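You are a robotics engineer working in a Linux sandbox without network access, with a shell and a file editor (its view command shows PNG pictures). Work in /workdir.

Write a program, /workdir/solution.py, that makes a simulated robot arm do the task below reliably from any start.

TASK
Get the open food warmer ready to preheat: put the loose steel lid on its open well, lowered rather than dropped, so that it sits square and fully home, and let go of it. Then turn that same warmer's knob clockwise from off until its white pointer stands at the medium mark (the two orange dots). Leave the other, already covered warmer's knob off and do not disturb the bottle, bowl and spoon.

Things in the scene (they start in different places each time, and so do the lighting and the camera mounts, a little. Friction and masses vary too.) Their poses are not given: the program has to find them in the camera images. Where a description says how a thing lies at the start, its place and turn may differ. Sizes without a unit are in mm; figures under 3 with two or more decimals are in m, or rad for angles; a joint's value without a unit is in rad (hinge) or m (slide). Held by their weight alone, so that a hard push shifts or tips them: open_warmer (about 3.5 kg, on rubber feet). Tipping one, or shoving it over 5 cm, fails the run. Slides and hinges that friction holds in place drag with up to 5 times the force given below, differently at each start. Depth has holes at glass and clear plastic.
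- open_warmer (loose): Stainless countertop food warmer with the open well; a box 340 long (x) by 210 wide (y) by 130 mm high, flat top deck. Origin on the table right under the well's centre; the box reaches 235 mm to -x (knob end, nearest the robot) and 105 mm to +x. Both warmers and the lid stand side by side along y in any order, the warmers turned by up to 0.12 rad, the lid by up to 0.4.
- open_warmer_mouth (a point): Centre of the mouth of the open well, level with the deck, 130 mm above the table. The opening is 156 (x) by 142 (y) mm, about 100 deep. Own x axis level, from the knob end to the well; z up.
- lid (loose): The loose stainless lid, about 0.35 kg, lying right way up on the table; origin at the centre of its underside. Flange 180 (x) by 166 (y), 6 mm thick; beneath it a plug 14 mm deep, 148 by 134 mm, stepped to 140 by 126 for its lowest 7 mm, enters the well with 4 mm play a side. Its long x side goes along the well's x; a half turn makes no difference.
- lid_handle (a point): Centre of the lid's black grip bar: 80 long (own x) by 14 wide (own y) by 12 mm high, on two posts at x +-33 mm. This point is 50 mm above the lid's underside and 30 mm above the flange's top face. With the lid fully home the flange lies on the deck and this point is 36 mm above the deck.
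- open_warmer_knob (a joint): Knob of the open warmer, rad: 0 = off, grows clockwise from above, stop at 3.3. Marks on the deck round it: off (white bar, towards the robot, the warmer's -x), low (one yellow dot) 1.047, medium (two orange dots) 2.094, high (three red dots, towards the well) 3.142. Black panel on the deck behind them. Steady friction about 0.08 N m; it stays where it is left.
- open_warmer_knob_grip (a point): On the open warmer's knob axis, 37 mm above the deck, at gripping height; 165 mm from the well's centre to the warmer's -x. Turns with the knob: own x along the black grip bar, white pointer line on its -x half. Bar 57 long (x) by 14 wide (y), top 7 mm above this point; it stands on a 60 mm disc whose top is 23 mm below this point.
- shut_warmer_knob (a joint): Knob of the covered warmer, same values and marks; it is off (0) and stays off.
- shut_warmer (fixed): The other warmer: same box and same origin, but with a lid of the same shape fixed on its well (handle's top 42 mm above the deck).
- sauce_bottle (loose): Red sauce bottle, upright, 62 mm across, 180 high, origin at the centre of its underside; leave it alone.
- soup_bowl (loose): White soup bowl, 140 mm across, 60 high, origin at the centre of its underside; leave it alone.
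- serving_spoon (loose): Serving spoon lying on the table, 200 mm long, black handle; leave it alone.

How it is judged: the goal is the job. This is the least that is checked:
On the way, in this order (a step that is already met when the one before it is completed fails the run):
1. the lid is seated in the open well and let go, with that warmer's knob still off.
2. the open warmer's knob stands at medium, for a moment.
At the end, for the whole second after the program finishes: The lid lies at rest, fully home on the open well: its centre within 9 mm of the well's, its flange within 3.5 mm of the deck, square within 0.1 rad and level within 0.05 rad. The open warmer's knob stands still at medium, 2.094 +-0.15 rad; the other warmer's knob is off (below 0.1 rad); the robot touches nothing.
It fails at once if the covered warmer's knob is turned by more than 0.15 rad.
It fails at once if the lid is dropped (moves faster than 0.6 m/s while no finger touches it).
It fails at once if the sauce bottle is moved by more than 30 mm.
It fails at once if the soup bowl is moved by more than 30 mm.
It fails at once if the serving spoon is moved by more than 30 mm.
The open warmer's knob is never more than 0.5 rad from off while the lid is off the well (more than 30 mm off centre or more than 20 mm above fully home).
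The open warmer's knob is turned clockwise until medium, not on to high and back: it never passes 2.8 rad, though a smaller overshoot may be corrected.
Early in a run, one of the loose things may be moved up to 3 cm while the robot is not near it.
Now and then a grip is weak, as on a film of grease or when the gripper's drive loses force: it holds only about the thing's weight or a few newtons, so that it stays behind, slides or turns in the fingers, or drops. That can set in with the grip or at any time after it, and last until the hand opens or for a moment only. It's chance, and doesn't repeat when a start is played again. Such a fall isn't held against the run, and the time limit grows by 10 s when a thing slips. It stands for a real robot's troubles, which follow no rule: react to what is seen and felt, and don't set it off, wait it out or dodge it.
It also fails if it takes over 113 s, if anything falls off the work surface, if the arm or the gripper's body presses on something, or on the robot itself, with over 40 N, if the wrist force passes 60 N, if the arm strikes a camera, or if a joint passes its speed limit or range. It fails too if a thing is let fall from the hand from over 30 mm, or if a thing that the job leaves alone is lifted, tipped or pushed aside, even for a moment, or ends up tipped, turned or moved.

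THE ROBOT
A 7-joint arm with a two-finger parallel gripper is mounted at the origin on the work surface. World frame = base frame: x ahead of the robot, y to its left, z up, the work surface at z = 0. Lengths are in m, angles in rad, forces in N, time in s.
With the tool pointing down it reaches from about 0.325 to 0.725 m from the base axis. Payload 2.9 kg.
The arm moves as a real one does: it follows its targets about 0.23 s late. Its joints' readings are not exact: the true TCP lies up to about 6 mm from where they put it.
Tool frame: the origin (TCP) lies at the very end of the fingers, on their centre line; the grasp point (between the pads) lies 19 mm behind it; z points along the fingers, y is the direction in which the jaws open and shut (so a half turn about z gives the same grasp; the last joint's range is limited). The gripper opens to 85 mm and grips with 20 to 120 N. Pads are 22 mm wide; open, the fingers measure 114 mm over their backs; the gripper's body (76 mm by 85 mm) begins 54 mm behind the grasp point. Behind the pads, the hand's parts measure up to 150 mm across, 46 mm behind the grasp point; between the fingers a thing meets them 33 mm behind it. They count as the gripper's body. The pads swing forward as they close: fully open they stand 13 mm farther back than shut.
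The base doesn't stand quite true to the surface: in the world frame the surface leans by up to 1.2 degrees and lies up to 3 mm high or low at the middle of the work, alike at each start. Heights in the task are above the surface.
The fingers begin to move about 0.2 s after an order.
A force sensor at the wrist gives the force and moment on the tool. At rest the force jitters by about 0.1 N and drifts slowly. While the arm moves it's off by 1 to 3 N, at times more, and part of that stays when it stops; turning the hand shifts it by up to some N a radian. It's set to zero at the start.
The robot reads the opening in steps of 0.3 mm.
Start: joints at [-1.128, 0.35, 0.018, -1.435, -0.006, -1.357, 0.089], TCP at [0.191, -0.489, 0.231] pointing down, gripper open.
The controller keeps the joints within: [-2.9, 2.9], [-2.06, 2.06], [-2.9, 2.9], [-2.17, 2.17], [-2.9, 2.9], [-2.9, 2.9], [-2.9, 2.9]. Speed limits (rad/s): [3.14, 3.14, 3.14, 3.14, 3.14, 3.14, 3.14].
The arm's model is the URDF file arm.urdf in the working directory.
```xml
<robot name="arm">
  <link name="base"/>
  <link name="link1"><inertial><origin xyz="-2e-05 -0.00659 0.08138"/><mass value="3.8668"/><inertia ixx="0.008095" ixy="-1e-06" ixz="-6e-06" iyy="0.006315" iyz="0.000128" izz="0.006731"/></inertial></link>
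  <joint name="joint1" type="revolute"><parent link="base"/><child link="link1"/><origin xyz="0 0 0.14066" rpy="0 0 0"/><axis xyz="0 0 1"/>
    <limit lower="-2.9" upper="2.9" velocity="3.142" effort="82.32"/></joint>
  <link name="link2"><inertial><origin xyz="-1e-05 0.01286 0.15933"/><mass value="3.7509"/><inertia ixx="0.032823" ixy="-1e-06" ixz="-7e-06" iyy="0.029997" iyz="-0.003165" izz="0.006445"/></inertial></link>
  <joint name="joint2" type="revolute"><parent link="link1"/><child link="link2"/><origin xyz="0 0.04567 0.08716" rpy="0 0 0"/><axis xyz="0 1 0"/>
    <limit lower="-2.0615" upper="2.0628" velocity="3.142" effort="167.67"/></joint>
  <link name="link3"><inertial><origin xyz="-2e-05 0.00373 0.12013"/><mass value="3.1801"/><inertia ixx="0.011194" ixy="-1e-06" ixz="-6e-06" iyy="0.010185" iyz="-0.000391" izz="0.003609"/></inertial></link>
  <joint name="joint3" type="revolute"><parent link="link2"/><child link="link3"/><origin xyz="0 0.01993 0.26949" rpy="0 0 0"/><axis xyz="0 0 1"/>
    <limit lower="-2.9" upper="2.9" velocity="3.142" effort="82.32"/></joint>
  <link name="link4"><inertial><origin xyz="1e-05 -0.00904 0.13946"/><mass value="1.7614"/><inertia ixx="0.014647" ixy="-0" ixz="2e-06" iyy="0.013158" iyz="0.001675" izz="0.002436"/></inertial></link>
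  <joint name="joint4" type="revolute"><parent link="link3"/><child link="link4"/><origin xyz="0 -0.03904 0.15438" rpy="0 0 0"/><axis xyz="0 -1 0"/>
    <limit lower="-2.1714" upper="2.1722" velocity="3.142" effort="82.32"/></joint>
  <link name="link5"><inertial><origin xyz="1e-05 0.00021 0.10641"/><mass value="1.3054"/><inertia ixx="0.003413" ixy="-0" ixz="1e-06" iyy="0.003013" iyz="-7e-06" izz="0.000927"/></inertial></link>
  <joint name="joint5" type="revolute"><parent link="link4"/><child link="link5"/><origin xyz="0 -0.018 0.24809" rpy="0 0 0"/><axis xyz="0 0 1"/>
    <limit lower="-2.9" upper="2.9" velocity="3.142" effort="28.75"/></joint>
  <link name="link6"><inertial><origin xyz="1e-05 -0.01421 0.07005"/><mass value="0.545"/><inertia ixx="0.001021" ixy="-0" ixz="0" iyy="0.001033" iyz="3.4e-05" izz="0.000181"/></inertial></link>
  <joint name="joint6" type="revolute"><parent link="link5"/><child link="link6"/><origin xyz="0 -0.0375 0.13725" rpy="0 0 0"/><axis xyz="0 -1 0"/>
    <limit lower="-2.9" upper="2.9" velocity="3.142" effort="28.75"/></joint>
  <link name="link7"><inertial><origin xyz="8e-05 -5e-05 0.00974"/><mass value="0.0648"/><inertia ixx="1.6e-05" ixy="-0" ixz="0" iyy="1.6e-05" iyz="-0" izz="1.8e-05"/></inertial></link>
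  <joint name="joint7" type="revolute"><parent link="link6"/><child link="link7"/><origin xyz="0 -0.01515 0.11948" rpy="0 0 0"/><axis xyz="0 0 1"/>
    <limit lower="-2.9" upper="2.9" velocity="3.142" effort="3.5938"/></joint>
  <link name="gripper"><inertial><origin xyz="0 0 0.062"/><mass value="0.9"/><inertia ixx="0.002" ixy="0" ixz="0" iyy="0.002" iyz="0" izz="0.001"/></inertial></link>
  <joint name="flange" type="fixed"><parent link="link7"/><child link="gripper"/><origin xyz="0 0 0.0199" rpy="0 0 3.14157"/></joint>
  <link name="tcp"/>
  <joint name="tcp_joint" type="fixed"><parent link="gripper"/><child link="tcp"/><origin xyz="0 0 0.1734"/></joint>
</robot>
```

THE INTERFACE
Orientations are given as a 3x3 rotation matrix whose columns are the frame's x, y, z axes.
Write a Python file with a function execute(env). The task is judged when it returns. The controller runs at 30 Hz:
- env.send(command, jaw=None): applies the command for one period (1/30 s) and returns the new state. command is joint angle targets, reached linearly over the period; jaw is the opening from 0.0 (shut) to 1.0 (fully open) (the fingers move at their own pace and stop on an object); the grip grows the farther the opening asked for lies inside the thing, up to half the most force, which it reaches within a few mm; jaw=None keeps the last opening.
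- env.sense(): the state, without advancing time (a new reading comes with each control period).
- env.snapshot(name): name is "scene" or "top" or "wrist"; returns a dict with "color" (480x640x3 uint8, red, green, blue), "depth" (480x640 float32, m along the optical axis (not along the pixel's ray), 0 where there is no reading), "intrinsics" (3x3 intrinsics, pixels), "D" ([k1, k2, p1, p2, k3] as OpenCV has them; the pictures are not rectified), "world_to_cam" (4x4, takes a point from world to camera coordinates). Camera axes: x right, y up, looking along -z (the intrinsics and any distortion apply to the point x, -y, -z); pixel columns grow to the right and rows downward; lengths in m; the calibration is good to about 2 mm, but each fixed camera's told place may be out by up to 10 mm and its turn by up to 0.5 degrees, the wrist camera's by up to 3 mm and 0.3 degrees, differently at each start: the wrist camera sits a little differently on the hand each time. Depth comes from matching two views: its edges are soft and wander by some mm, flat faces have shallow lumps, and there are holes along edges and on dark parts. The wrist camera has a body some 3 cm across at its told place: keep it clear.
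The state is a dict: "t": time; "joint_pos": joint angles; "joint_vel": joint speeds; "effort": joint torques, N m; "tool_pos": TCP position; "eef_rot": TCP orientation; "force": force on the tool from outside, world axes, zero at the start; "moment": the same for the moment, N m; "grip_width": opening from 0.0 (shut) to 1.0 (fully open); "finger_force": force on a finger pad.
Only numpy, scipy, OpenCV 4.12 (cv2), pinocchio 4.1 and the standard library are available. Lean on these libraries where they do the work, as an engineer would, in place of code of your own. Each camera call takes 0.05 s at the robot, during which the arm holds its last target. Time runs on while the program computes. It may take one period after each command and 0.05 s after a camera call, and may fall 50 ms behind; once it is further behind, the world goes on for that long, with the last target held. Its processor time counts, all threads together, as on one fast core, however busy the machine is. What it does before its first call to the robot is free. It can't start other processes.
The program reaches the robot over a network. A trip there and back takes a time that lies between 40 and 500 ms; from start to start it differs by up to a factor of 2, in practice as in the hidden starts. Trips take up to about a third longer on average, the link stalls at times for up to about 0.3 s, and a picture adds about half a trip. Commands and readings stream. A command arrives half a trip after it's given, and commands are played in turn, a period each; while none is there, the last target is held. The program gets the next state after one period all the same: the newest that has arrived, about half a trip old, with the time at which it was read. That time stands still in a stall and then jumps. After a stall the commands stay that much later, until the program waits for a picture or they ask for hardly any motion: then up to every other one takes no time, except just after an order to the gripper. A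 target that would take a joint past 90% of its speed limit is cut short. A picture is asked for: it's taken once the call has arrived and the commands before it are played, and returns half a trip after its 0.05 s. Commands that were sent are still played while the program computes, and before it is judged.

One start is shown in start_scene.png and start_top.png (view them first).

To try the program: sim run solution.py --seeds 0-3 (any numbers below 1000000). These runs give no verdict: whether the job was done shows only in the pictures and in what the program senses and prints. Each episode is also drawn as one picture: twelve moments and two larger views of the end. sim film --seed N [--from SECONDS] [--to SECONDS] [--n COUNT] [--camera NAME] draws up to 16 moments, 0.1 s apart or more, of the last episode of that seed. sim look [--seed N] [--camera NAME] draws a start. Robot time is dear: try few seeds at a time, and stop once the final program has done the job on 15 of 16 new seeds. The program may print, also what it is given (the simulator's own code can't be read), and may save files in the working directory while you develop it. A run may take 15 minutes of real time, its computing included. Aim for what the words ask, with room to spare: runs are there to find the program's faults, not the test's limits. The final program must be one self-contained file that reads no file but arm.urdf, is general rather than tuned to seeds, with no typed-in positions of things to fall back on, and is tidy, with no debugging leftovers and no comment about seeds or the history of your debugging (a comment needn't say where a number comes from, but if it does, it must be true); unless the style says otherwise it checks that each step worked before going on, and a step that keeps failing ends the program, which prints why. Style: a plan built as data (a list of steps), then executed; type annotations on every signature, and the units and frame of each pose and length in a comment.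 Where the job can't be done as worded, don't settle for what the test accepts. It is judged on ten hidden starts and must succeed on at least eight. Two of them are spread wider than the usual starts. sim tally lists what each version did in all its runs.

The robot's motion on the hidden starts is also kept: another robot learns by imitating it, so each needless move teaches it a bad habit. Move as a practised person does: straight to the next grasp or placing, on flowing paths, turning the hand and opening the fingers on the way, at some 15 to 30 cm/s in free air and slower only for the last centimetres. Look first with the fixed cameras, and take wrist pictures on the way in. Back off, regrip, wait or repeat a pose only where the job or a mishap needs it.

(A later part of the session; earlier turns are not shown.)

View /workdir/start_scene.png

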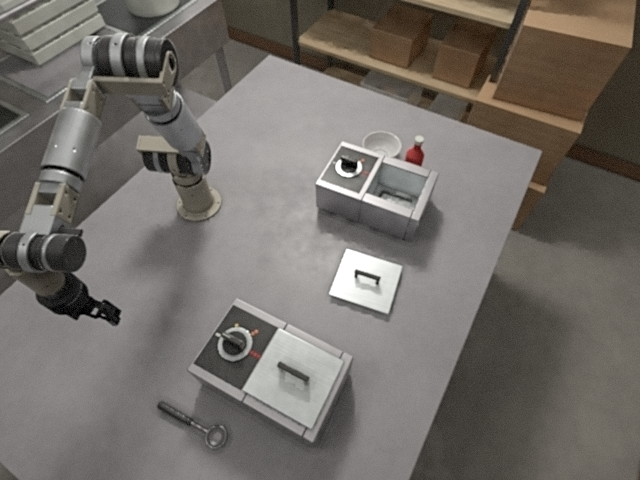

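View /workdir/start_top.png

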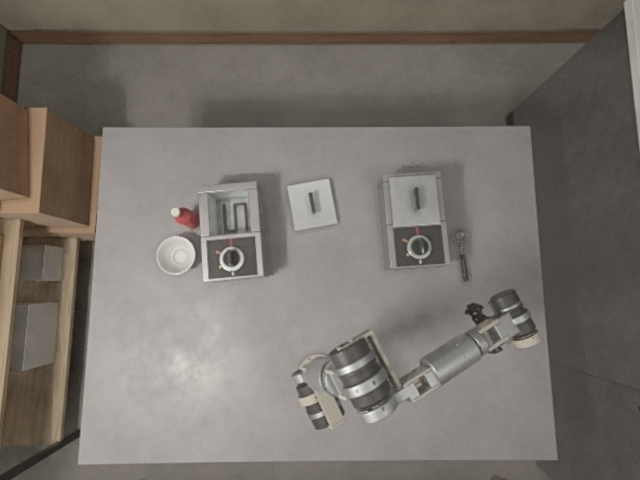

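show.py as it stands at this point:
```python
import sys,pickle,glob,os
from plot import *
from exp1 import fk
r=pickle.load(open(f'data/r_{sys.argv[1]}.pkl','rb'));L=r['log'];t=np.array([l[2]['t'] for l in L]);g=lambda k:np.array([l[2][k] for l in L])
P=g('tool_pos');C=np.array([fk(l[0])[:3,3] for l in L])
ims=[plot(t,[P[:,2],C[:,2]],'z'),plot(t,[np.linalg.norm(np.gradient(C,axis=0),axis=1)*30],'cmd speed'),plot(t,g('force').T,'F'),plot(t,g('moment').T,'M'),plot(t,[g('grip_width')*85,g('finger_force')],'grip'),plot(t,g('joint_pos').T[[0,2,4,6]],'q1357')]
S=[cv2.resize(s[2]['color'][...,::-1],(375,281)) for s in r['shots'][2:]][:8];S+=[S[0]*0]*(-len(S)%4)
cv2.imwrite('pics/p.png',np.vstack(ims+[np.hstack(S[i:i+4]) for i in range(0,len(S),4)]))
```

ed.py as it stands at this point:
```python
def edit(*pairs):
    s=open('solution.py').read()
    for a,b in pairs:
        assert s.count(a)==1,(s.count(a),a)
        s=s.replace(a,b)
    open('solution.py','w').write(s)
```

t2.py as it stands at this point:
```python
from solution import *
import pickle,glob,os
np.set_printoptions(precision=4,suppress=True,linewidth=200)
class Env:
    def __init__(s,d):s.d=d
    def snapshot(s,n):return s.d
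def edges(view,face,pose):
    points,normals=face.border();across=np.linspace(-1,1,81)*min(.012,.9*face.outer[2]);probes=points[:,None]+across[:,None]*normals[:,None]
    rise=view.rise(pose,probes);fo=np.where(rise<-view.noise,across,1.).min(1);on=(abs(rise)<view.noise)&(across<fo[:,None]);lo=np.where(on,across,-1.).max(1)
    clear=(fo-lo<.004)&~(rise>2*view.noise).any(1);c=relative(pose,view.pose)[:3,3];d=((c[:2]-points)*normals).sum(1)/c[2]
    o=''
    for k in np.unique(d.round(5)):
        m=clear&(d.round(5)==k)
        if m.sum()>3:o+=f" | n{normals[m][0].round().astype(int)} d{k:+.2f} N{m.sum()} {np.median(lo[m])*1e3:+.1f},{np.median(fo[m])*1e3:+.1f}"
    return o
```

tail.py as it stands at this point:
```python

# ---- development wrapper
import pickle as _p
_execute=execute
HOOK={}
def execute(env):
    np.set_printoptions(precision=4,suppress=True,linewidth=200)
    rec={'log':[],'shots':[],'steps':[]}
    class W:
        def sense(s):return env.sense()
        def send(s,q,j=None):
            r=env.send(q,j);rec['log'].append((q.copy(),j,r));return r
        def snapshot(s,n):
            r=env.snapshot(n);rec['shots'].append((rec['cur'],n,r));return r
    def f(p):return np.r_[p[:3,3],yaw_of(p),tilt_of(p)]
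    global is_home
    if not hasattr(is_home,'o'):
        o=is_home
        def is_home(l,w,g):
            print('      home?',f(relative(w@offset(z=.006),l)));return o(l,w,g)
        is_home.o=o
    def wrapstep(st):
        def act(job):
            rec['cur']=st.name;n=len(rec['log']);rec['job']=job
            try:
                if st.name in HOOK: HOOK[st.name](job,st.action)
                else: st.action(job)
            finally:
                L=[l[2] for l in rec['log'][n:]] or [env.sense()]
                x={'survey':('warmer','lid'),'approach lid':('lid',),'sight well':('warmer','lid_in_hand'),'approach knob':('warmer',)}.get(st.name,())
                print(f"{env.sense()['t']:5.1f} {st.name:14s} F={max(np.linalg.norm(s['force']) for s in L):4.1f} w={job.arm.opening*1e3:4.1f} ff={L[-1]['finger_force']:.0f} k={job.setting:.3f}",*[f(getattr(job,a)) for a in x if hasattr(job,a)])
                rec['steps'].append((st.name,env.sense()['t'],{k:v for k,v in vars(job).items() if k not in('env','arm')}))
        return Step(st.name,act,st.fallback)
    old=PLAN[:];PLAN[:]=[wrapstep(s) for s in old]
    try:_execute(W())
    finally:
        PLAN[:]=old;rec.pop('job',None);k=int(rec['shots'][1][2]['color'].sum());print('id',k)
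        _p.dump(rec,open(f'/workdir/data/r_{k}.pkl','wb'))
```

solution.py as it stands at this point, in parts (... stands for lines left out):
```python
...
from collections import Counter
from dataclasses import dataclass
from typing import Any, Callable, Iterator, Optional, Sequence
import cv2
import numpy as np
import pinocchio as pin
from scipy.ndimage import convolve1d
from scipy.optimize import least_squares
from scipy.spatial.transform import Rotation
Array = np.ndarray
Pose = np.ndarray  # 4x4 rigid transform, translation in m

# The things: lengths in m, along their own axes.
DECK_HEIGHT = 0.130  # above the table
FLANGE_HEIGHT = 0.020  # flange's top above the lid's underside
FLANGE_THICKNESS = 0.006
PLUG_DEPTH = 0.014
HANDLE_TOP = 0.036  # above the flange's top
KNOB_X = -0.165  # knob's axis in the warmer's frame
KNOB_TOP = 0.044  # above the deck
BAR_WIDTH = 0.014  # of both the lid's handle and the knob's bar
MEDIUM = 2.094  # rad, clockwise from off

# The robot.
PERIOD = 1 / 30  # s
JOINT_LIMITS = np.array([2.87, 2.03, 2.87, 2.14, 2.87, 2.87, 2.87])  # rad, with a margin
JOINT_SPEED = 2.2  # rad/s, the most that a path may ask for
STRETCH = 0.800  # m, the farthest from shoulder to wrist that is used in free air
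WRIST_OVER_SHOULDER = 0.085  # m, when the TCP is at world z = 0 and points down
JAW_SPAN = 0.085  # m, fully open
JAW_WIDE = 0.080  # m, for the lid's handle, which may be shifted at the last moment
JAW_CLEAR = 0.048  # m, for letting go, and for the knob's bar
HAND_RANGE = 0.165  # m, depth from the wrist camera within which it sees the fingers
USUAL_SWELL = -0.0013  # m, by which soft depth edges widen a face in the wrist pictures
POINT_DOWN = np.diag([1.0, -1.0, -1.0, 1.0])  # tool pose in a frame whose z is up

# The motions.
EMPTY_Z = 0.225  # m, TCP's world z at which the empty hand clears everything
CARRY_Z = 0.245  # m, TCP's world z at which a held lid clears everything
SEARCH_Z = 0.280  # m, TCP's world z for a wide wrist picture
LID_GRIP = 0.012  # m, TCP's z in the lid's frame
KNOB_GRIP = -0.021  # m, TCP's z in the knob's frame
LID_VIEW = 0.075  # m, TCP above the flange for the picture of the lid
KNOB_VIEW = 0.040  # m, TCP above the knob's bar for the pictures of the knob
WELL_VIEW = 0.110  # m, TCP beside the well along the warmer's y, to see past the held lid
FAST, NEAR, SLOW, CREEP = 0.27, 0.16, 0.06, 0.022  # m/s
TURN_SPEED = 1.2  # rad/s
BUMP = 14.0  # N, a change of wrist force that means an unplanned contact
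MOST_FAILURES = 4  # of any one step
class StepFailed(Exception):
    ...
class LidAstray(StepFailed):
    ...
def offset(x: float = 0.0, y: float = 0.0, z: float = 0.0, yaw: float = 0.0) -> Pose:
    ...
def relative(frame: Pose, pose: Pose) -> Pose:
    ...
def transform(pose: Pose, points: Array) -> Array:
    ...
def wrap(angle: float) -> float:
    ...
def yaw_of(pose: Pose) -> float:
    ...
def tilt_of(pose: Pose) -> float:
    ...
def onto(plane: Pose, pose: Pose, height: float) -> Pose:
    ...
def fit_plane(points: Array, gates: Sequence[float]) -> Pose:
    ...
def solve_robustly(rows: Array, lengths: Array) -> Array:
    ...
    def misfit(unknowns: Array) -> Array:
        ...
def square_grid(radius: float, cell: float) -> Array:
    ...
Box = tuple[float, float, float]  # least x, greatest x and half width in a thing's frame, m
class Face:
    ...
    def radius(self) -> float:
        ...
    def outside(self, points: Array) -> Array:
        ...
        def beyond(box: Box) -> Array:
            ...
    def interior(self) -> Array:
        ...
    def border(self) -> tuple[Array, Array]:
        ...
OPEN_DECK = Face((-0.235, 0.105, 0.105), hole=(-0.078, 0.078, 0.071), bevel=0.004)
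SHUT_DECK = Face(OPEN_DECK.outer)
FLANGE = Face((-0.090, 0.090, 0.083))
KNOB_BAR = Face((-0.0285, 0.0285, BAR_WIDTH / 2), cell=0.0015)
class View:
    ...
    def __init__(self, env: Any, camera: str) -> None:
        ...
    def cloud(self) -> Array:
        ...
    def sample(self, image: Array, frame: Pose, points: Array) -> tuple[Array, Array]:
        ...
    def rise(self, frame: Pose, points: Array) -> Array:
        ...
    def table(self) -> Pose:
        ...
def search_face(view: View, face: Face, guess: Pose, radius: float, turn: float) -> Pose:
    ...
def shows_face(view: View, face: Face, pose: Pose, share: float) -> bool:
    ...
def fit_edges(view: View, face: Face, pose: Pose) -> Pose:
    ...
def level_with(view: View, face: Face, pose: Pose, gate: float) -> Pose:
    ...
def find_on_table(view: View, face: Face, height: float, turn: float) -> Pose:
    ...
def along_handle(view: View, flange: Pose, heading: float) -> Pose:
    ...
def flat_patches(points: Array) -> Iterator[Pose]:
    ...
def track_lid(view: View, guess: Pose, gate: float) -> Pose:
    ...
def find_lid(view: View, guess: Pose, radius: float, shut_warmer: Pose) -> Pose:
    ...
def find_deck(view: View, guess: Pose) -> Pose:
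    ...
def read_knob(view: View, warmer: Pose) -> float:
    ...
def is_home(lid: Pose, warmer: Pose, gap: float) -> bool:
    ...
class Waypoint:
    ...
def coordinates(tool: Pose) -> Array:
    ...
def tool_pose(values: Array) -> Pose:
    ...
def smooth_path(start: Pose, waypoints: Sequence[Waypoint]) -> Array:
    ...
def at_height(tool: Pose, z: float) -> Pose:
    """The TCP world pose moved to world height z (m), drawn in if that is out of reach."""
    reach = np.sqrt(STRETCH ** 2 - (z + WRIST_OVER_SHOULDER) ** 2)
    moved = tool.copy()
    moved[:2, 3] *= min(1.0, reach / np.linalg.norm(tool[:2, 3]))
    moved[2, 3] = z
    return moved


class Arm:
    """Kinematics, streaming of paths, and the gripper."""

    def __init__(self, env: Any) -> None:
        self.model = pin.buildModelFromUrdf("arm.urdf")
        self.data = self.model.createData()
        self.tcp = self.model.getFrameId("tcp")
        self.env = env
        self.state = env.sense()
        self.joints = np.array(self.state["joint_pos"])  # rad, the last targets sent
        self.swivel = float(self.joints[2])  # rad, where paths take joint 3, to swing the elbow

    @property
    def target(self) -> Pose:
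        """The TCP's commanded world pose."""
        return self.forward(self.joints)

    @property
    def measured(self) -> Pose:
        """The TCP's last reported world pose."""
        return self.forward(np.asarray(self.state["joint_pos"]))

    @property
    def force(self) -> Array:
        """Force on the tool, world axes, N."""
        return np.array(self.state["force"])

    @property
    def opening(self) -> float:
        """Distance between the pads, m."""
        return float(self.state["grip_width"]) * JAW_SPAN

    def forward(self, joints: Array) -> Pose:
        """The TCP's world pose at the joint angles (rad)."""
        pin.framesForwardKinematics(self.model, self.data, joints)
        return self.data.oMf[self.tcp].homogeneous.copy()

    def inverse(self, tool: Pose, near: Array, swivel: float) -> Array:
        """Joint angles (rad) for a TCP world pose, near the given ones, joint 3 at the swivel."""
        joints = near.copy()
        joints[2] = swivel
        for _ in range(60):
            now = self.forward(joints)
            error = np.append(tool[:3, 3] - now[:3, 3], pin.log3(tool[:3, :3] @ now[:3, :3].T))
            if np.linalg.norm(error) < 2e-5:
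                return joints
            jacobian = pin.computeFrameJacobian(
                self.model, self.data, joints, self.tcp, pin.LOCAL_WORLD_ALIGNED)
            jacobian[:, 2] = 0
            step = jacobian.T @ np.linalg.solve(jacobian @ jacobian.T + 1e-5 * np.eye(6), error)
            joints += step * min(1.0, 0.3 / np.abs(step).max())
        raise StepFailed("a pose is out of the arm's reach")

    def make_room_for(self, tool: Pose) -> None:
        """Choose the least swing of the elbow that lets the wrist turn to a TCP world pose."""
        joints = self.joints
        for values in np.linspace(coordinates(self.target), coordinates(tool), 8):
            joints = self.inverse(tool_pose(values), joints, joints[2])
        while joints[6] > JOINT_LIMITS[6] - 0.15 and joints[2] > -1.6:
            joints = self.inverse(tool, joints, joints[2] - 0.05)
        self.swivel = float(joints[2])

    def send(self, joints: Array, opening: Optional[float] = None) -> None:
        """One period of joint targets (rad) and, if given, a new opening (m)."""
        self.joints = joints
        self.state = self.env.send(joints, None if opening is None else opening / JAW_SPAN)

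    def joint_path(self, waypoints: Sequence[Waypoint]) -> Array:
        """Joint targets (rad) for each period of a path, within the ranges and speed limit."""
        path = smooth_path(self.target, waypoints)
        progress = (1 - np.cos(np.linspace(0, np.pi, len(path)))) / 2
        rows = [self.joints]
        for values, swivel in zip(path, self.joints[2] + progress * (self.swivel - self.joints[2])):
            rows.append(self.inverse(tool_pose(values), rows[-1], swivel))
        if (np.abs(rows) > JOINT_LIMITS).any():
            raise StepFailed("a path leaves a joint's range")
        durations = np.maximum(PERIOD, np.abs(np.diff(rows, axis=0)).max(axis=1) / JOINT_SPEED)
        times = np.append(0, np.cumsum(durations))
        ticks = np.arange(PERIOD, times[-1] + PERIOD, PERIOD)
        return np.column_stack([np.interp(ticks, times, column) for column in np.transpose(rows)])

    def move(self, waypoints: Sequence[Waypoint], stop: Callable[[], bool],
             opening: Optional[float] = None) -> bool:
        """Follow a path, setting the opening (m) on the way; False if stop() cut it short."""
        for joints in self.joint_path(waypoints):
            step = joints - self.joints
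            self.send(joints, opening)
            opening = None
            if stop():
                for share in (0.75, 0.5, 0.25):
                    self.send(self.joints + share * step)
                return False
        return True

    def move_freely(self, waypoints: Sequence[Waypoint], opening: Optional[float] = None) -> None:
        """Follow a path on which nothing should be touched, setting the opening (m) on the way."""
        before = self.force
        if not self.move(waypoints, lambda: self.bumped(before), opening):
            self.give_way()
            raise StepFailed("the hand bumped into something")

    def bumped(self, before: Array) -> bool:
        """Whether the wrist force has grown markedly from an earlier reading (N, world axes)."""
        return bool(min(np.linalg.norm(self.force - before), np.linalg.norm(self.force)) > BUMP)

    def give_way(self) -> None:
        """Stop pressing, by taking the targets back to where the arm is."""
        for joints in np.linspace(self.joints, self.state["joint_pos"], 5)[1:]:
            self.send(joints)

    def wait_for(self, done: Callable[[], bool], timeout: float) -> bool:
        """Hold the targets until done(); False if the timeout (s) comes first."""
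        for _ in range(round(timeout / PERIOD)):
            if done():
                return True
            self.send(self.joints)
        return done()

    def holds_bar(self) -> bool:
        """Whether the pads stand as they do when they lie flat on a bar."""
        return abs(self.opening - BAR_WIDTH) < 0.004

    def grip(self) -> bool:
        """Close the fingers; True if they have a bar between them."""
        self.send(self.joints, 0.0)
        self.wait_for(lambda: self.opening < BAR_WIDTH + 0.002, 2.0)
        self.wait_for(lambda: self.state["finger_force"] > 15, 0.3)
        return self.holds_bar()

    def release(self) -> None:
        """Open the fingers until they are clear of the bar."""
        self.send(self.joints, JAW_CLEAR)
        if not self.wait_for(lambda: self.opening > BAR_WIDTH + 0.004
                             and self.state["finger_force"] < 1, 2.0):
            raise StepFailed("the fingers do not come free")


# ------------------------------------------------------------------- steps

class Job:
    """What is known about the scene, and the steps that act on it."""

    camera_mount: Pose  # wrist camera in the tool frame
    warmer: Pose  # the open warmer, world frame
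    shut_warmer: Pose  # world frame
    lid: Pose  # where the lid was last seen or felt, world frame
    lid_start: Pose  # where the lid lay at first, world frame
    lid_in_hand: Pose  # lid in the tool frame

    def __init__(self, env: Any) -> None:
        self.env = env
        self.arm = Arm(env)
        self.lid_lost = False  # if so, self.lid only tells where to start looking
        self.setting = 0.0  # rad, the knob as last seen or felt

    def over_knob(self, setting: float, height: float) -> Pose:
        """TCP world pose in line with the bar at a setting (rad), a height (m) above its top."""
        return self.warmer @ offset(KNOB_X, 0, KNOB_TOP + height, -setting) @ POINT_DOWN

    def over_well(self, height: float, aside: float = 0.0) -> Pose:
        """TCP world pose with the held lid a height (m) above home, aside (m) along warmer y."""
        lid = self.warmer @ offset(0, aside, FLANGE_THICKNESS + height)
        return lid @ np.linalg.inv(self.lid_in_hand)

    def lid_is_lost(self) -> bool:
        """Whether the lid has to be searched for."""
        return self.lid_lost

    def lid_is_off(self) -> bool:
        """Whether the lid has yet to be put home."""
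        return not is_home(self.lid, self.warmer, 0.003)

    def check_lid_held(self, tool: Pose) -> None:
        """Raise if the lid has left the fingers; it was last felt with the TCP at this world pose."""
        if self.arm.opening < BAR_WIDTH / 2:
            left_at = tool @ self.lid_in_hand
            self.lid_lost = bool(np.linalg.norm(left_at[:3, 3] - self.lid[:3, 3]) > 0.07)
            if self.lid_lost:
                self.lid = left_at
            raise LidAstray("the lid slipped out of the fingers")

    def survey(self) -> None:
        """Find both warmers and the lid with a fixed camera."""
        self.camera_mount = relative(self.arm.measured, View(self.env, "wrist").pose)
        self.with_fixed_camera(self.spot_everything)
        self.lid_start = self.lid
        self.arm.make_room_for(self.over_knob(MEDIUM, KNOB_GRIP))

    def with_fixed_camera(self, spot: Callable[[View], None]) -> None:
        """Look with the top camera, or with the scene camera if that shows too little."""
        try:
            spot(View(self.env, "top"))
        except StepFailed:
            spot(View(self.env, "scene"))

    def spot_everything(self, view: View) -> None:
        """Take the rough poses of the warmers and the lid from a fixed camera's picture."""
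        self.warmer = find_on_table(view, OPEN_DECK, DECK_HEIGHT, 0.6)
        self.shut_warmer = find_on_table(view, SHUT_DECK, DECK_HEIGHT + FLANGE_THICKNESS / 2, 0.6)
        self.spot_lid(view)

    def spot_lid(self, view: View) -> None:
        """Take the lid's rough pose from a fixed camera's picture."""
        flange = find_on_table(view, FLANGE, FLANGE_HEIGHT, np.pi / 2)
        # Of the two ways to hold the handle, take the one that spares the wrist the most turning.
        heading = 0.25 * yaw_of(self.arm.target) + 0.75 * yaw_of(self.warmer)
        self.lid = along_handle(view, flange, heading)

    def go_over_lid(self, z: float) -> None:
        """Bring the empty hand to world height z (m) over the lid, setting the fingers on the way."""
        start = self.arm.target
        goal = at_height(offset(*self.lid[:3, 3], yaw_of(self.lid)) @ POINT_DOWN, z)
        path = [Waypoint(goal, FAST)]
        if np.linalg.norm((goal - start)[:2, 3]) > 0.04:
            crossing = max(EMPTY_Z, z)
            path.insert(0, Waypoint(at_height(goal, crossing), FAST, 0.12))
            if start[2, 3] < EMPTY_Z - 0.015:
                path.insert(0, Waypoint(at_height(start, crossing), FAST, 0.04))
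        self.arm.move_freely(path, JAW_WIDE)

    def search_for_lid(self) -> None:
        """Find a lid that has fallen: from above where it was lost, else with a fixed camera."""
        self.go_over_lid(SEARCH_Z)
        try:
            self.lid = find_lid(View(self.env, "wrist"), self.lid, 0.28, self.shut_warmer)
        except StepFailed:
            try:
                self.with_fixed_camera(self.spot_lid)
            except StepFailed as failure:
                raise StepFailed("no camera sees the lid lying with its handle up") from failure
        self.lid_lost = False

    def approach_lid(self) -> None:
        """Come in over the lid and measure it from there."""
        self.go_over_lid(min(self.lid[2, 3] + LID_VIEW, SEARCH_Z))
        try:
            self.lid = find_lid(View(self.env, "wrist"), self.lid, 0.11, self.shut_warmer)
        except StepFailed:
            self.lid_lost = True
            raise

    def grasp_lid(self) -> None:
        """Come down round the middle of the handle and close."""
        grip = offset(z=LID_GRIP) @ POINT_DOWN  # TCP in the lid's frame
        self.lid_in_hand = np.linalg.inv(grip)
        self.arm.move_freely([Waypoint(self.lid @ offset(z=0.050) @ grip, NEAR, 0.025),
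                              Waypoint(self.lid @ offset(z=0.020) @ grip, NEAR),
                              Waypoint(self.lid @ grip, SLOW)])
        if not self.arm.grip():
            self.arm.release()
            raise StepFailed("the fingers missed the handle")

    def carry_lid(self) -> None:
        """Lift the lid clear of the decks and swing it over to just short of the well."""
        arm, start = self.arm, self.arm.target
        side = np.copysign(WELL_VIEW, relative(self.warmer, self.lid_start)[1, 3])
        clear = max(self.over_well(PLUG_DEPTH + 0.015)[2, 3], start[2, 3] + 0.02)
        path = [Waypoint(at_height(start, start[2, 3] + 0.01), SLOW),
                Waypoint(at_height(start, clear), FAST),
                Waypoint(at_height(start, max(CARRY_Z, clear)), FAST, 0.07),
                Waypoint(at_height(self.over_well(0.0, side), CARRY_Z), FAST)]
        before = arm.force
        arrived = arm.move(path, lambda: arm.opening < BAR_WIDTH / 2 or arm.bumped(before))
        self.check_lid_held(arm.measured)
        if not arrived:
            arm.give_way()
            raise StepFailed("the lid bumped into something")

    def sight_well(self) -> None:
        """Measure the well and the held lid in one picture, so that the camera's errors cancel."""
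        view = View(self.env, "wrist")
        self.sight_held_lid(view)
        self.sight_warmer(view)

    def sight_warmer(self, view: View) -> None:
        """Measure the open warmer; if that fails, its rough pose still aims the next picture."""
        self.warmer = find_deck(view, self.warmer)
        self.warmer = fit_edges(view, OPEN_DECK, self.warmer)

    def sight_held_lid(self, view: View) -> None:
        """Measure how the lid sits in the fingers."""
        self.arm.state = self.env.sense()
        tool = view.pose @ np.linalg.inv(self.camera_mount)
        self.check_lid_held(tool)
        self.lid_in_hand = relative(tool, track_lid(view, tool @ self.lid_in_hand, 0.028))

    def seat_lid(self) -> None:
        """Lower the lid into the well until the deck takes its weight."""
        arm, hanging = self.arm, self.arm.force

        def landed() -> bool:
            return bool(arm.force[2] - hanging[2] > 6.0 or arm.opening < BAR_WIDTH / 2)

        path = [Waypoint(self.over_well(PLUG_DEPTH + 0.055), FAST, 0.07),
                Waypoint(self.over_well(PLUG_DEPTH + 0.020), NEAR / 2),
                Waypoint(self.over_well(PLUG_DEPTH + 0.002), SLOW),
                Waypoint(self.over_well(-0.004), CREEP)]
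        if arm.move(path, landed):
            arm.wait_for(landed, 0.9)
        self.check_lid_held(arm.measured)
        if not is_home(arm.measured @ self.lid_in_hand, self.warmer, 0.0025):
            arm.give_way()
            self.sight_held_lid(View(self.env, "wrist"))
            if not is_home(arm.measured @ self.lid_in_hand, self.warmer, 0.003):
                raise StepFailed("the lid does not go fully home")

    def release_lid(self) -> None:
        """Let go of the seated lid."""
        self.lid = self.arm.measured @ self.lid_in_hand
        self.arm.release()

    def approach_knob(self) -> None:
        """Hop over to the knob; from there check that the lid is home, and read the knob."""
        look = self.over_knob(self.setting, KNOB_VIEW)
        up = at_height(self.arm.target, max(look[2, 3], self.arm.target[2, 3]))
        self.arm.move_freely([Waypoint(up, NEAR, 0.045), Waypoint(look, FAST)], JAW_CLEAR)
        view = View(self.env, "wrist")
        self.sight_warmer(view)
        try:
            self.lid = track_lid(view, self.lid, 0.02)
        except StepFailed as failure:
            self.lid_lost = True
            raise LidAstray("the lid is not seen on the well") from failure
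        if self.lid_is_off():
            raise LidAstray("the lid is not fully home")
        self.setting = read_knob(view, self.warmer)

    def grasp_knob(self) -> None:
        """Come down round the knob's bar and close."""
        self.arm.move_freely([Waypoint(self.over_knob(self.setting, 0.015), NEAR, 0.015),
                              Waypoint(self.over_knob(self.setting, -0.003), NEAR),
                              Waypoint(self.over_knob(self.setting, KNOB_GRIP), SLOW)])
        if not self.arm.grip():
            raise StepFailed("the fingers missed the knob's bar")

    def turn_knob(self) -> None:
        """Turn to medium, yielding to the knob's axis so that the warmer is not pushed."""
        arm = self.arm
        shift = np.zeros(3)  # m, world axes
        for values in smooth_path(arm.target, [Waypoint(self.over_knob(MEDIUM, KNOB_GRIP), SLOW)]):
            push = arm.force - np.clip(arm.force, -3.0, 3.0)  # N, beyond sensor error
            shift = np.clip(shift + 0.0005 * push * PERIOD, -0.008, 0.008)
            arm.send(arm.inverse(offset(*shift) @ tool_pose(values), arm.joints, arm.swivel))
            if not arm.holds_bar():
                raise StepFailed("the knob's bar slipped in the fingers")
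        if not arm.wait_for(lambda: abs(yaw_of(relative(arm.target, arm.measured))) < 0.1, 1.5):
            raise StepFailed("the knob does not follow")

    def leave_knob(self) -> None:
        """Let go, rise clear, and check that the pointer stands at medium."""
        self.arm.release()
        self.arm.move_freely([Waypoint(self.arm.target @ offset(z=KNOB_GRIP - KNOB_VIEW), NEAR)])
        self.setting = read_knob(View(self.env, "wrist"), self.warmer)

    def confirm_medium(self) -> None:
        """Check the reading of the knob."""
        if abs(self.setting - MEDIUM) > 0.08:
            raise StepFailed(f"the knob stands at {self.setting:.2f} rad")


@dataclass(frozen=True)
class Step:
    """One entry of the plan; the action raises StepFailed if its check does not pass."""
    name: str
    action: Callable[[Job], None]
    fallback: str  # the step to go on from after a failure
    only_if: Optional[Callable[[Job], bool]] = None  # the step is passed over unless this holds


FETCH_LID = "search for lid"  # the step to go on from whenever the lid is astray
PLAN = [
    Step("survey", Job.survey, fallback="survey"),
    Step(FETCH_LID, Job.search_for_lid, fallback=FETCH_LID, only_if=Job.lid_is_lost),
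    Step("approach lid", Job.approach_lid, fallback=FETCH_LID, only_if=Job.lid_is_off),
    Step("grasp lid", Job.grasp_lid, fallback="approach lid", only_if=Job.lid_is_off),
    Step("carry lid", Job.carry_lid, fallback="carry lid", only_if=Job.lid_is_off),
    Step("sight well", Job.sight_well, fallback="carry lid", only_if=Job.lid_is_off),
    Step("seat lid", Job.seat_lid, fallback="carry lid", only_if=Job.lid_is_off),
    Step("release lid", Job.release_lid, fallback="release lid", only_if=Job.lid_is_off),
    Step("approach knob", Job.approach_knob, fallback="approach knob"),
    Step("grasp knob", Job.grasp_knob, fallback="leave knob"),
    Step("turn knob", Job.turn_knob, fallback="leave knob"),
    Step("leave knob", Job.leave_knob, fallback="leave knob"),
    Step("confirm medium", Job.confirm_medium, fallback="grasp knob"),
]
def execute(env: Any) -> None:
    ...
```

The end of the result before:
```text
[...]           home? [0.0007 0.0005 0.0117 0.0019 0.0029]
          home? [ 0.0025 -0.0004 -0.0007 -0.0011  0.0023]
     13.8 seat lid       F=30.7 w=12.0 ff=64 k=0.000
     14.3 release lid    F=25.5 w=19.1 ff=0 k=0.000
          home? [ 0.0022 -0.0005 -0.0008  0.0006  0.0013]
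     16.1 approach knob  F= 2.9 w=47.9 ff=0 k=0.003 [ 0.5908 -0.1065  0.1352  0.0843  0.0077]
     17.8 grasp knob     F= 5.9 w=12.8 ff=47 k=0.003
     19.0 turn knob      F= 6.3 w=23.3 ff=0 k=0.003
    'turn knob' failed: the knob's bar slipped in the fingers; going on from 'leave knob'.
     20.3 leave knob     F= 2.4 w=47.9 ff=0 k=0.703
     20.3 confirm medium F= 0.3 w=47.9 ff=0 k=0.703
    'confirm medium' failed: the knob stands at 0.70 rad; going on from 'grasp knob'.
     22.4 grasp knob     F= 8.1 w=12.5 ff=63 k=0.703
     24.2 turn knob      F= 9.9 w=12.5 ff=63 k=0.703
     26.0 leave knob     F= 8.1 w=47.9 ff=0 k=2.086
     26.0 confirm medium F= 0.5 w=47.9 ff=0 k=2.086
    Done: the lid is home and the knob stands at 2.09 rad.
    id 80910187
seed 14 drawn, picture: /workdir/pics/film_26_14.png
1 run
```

```bash
cd /workdir; sed -i 's/Step(st.name,act,st.fallback)/Step(st.name,act,st.fallback,st.only_if)/; s/            print(.      home?.,f(relative(w@offset(z=.006),l)));return o(l,w,g)/            e=f(relative(w@offset(z=.006),l))\n            if abs(e[:3]).max()<.05:print("      home?",e)\n            return o(l,w,g)/' tail.py; cp data/r_89970652.pkl data/d_13.pkl; python3 show.py 89970652
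```

View /workdir/pics/film_25_13.png

View /workdir/pics/p.png

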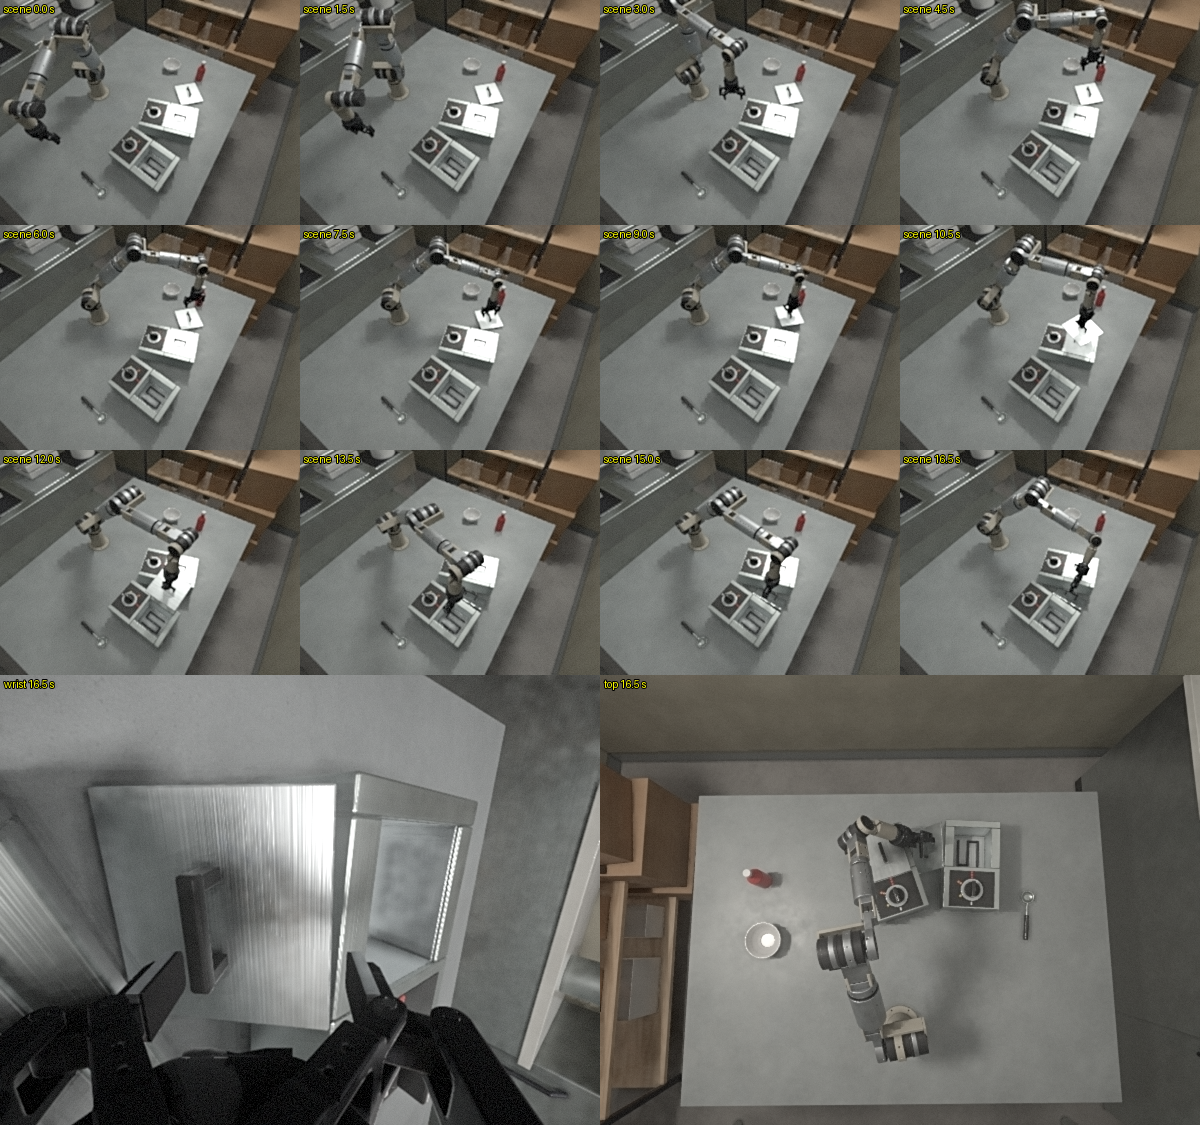

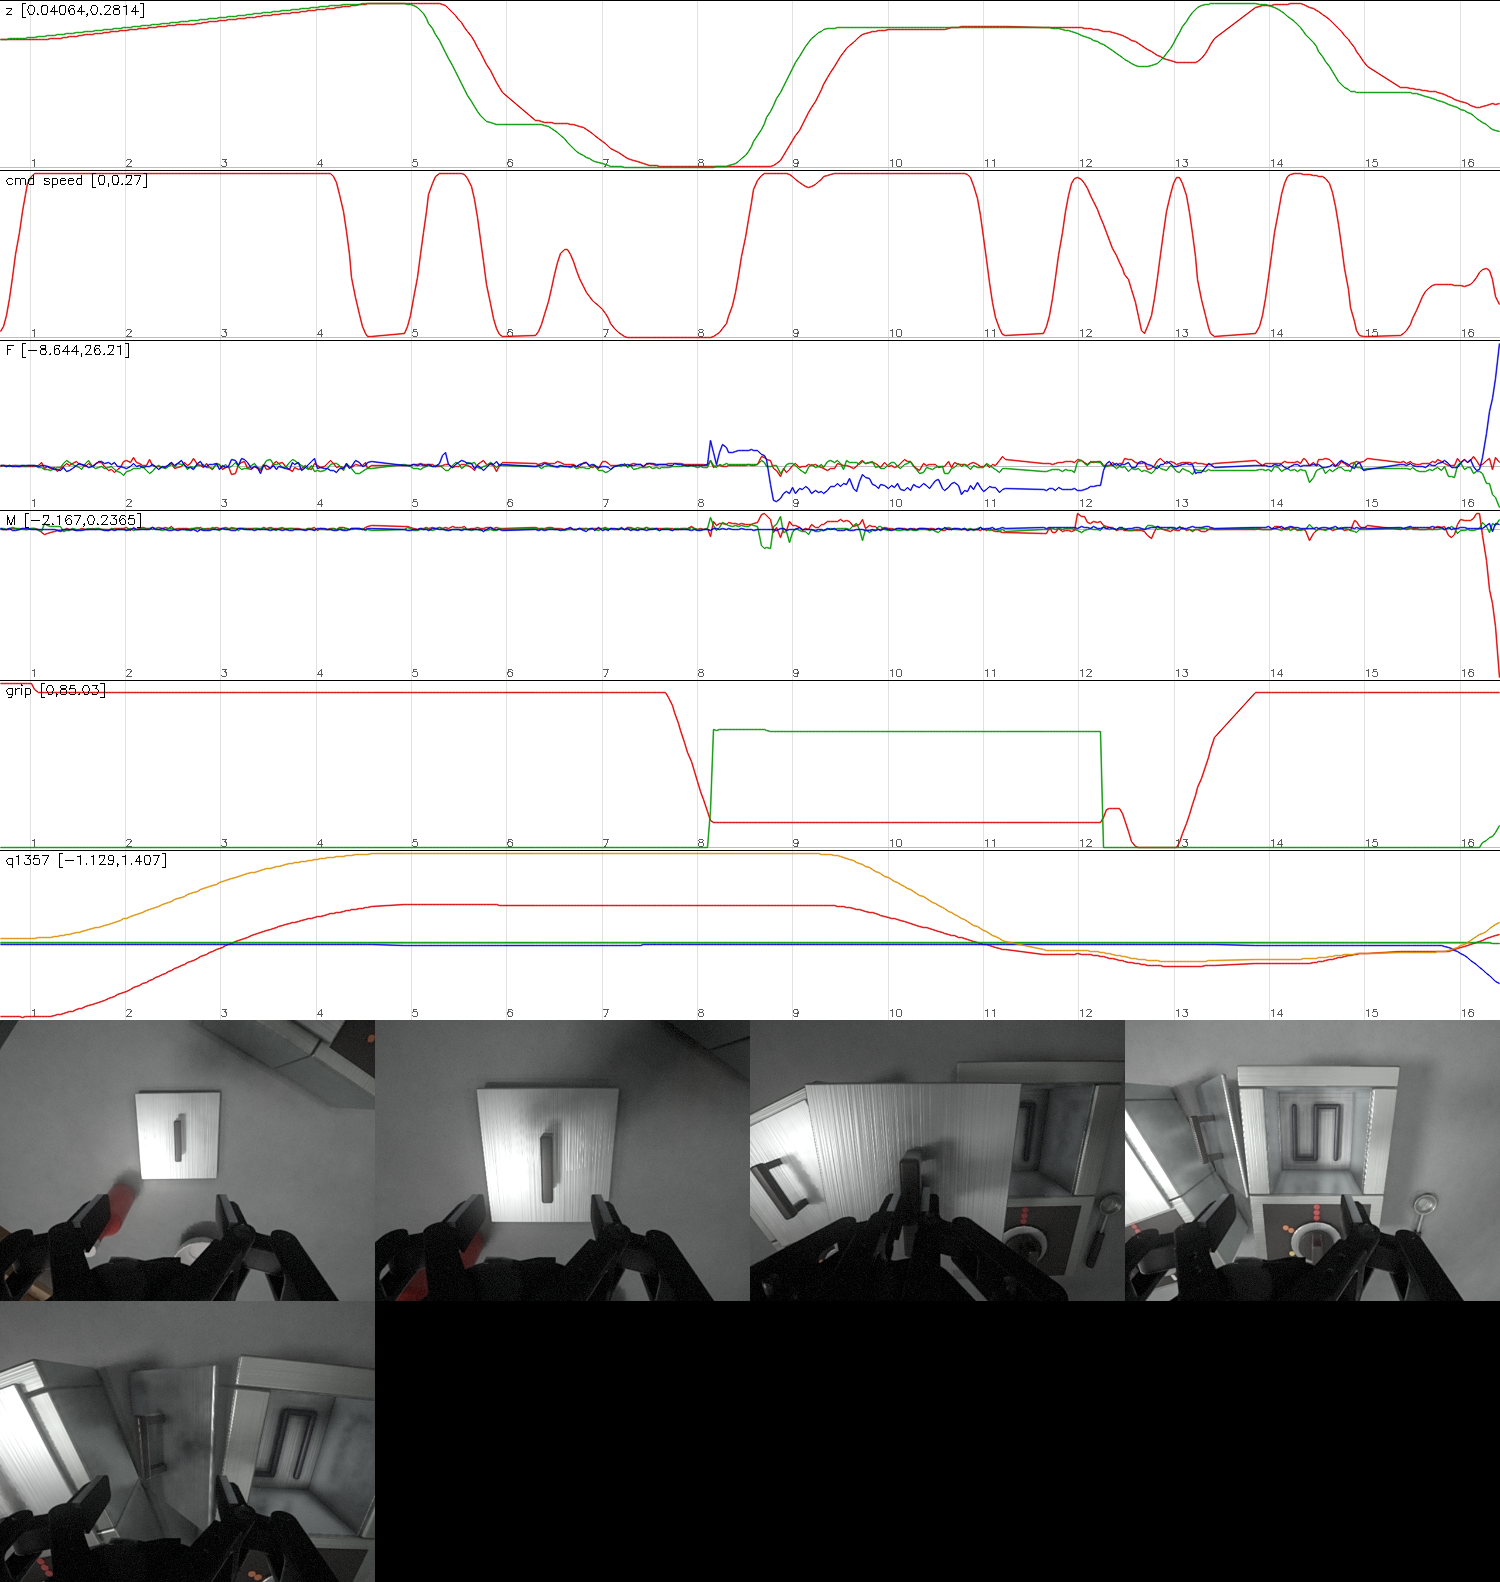

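```bash
cd /workdir; python3 - <<'E'
from ed import edit
edit(
('''JAW_CLEAR = 0.048  # m, for letting go, and for the knob's bar
''','''JAW_CLEAR = 0.048  # m, for letting go, and for the knob's bar
JAW_NARROW = 0.034  # m, for the handle of a lid that leans on something
'''),
('''HANDLE_TOP = 0.036  # above the flange's top
''','''HANDLE_CENTRE, HANDLE_TOP = 0.030, 0.036  # above the flange's top
'''),
('''class Arm:
''','''def hand_fits(tool: Pose, obstacles: Array) -> bool:
    """Whether the narrowed hand can slide in to a TCP world pose between world points (m)."""
    x, y, z = transform(np.linalg.inv(tool), obstacles).T
    behind = [0.0, 0.035, 0.065]  # m behind the TCP, where the half sizes (m) below apply
    inside = ((z < 0) & (np.abs(x) < np.interp(-z, behind, [0.014, 0.022, 0.042]))
              & (np.abs(y) < np.interp(-z, behind, [0.027, 0.036, 0.068])))
    between_pads = (z > -0.035) & (np.abs(y) < JAW_NARROW / 2)
    return bool(np.count_nonzero(inside & ~between_pads) < 5)


def grip_for_leaning(lid: Pose, obstacles: Array) -> Pose:
    """TCP world pose on a leaning lid's handle, rolled upright if world points (m) are in the way."""
    for relief in (0.0, 0.15, 0.3, 0.45, 0.6):  # rad, about the handle
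        rolled = offset(z=HANDLE_CENTRE)
        rolled[:3, :3] = pin.rpy.rpyToMatrix(-np.copysign(relief, lid[2, 1]), 0.0, 0.0)
        tool = lid @ rolled @ offset(z=-0.012) @ POINT_DOWN
        if hand_fits(tool, obstacles):
            return tool
    raise StepFailed("the lid lies where the hand has no room to grasp it")


class Arm:
'''),
('''        self.go_over_lid(min(self.lid[2, 3] + LID_VIEW, SEARCH_Z))
        try:
            self.lid = find_lid(View(self.env, "wrist"), self.lid, 0.11, self.shut_warmer)
''','''        self.go_over_lid(SEARCH_Z if self.lid_leans() else self.lid[2, 3] + LID_VIEW)
        view = View(self.env, "wrist")
        self.round_lid = view.cloud()
        try:
            self.lid = find_lid(view, self.lid, 0.11, self.shut_warmer)
'''),
('''    lid_in_hand: Pose  # lid in the tool frame
''','''    lid_in_hand: Pose  # lid in the tool frame
    round_lid: Array  # m, world points seen on the way to the lid
'''),
('''    def lid_is_off(''','''    def lid_leans(self) -> bool:
        """Whether the lid lies at a slant, as it may after a fall."""
        return tilt_of(self.lid) > 0.15

    def lid_is_off('''),
('''        self.arm.move_freely([Waypoint(self.lid @ offset(z=0.050) @ grip, NEAR, 0.025),
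                              Waypoint(self.lid @ offset(z=0.020) @ grip, NEAR),
                              Waypoint(self.lid @ grip, SLOW)])
''','''        tool, run_in, opening = self.lid @ grip, 0.05, JAW_WIDE  # world pose, m, m
        if self.lid_leans():
            tool, run_in, opening = grip_for_leaning(self.lid, self.round_lid), 0.11, JAW_NARROW
        self.arm.move_freely([Waypoint(tool @ offset(z=-run_in), NEAR, 0.025),
                              Waypoint(tool @ offset(z=-0.020), NEAR),
                              Waypoint(tool, SLOW)], opening)
'''),
('''        clear = max(self.over_well(PLUG_DEPTH + 0.015)[2, 3], start[2, 3] + 0.02)
''','''        droop = FLANGE.outer[1] * np.sin(tilt_of(start @ POINT_DOWN))  # m, of the lowest edge
        clear = max(self.over_well(PLUG_DEPTH + 0.015)[2, 3] + droop, start[2, 3] + 0.02)  # world z
'''),
('max(CARRY_Z, clear))','max(CARRY_Z + droop, clear))'),
)
E
python3 - <<'E'
from t2 import *
r=pickle.load(open('data/d_13.pkl','rb'));v=View(Env(r['shots'][-1][2]),'wrist');lid=[s for n,t,s in r['steps'] if n=='approach lid'][-1]['lid']
try:T=grip_for_leaning(lid,v.cloud());print(tilt_of(lid),tilt_of(T@POINT_DOWN))
except StepFailed as e:print(e)
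E
for m in "8 13" "14 15"; do set -- $m; (cat solution.py tail.py; grep -v "turn knob" drop2.py; echo "AT=$1") > devd.py; sim run devd.py --seeds $2 ; done
```

```text
the lid lies where the hand has no room to grasp it
seed 13: ran (17.79 s, 0.23 s of it while the program computed)
  peaks (forces smoothed over 0.04 s; joint_speed as a share of its limit): {'wrist_N': 6.9, 'joint_speed': 0.26}
  printed:
      0.6 survey         F= 0.2 w=85.0 ff=0 k=0.000 [ 0.6745 -0.2566  0.1393 -0.05    0.0116] [ 0.5949  0.3646  0.0359 -0.7854  0.0116]
      5.1 approach lid   F= 2.3 w=80.0 ff=0 k=0.000 [ 0.585   0.3561  0.0287 -0.7766  0.0069]
      7.0 grasp lid      F= 5.9 w=13.3 ff=19 k=0.000
     10.1 carry lid      F= 7.0 w=12.8 ff=60 k=0.000
     10.4 sight well     F= 4.9 w=12.8 ff=60 k=0.000 [ 0.6812 -0.2876  0.1341 -0.0568  0.0044] [-0.0003  0.0009  0.0122 -0.002   3.1388]
     11.8 seat lid       F= 5.6 w= 0.0 ff=0 k=0.000
    'seat lid' failed: the lid slipped out of the fingers; going on from 'search for lid'.
     12.9 search for lid F= 3.4 w=43.1 ff=0 k=0.000
     14.1 approach lid   F= 2.9 w=80.0 ff=0 k=0.000 [ 0.6867 -0.1252  0.0734 -0.0427  0.8708]
     14.1 grasp lid      F= 0.9 w=80.0 ff=0 k=0.000
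    'grasp lid' failed: the lid lies where the hand has no room to grasp it; going on from 'approach lid'.
     14.9 approach lid   F= 1.6 w=80.0 ff=0 k=0.000 [ 0.6872 -0.1253  0.0733 -0.047   0.8712]
     14.9 grasp lid      F= 0.9 w=80.0 ff=0 k=0.000
    'grasp lid' failed: the lid lies where the hand has no room to grasp it; going on from 'approach lid'.
     15.6 approach lid   F= 1.1 w=80.0 ff=0 k=0.000 [ 0.6871 -0.1252  0.0732 -0.0473  0.8731]
     15.6 grasp lid      F= 1.0 w=80.0 ff=0 k=0.000
    'grasp lid' failed: the lid lies where the hand has no room to grasp it; going on from 'approach lid'.
     16.4 approach lid   F= 1.2 w=80.0 ff=0 k=0.000 [ 0.687  -0.1252  0.0731 -0.0445  0.8708]
     16.4 grasp lid      F= 1.0 w=80.0 ff=0 k=0.000
    Giving up: 'grasp lid' keeps failing: the lid lies where the hand has no room to grasp it.
    id 89970652
seed 13 drawn, picture: /workdir/pics/film_27_13.png
1 run
seed 15: ran (27.95 s, 0.2 s of it while the program computed)
  peaks (forces smoothed over 0.04 s; joint_speed as a share of its limit): {'wrist_N': 30.02, 'joint_speed': 0.51}
  printed:
      0.7 survey         F= 0.3 w=85.0 ff=0 k=0.000 [ 0.521   0.3382  0.1402 -0.0999  0.0149] [0.5652 0.0447 0.0261 0.7854 0.0149]
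      4.2 approach lid   F= 2.9 w=80.0 ff=0 k=0.000 [0.5485 0.0109 0.0252 0.8214 0.0073]
      6.3 grasp lid      F=14.1 w=13.5 ff=19 k=0.000
      8.3 carry lid      F= 7.5 w=12.5 ff=61 k=0.000
      8.7 sight well     F= 3.9 w=12.5 ff=61 k=0.000 [ 0.5239  0.3338  0.1391 -0.1137  0.0136] [-0.0002 -0.0036  0.0123  0.001   3.1385]
     10.0 seat lid       F= 5.2 w= 0.0 ff=0 k=0.000
    'seat lid' failed: the lid slipped out of the fingers; going on from 'search for lid'.
     10.4 search for lid F=31.8 w= 3.5 ff=16 k=0.000
    'search for lid' failed: the hand bumped into something; going on from 'search for lid'.
     10.8 search for lid F=28.8 w=51.7 ff=0 k=0.000
    'search for lid' failed: the hand bumped into something; going on from 'search for lid'.
     11.9 search for lid F= 1.6 w=80.0 ff=0 k=0.000
          home? [ 0.0011 -0.0075  0.0043  0.003   0.0541]
     12.9 approach lid   F= 2.6 w=80.0 ff=0 k=0.000 [ 0.5242  0.3261  0.1493 -0.1144  0.0413]
          home? [ 0.0011 -0.0074  0.0044 -0.0006  0.0538]
     14.8 grasp lid      F= 3.4 w=12.8 ff=61 k=0.000
          home? [ 0.0011 -0.0074  0.0044 -0.0006  0.0538]
     16.0 carry lid      F= 6.0 w=12.8 ff=59 k=0.000
          home? [ 0.0011 -0.0074  0.0044 -0.0006  0.0538]
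     16.3 sight well     F= 4.0 w=12.8 ff=59 k=0.000 [ 0.5241  0.3341  0.1388 -0.112   0.0138] [ 0.0008 -0.0036  0.012   0.0018  3.139 ]
          home? [ 0.0009 -0.0077  0.0047 -0.0024  0.0541]
          home? [0.     0.     0.0006 0.0001 0.0006]
     18.7 seat lid       F= 5.6 w=12.8 ff=60 k=0.000
          home? [ 0.0009 -0.0077  0.0047 -0.0024  0.0541]
     19.2 release lid    F=16.6 w=21.1 ff=0 k=0.000
          home? [-0.0014  0.001  -0.0009 -0.0002  0.0031]
     20.9 approach knob  F= 2.2 w=47.9 ff=0 k=0.006 [ 0.5249  0.3328  0.1384 -0.1129  0.016 ]
     22.6 grasp knob     F=13.6 w=12.5 ff=62 k=0.006
     24.9 turn knob      F=16.5 w=12.5 ff=60 k=0.006
     26.6 leave knob     F=28.5 w=47.9 ff=0 k=2.079
     26.6 confirm medium F= 1.2 w=47.9 ff=0 k=2.079
    Done: the lid is home and the knob stands at 2.08 rad.
    id 100783277
seed 15 drawn, picture: /workdir/pics/film_28_15.png
1 run
```

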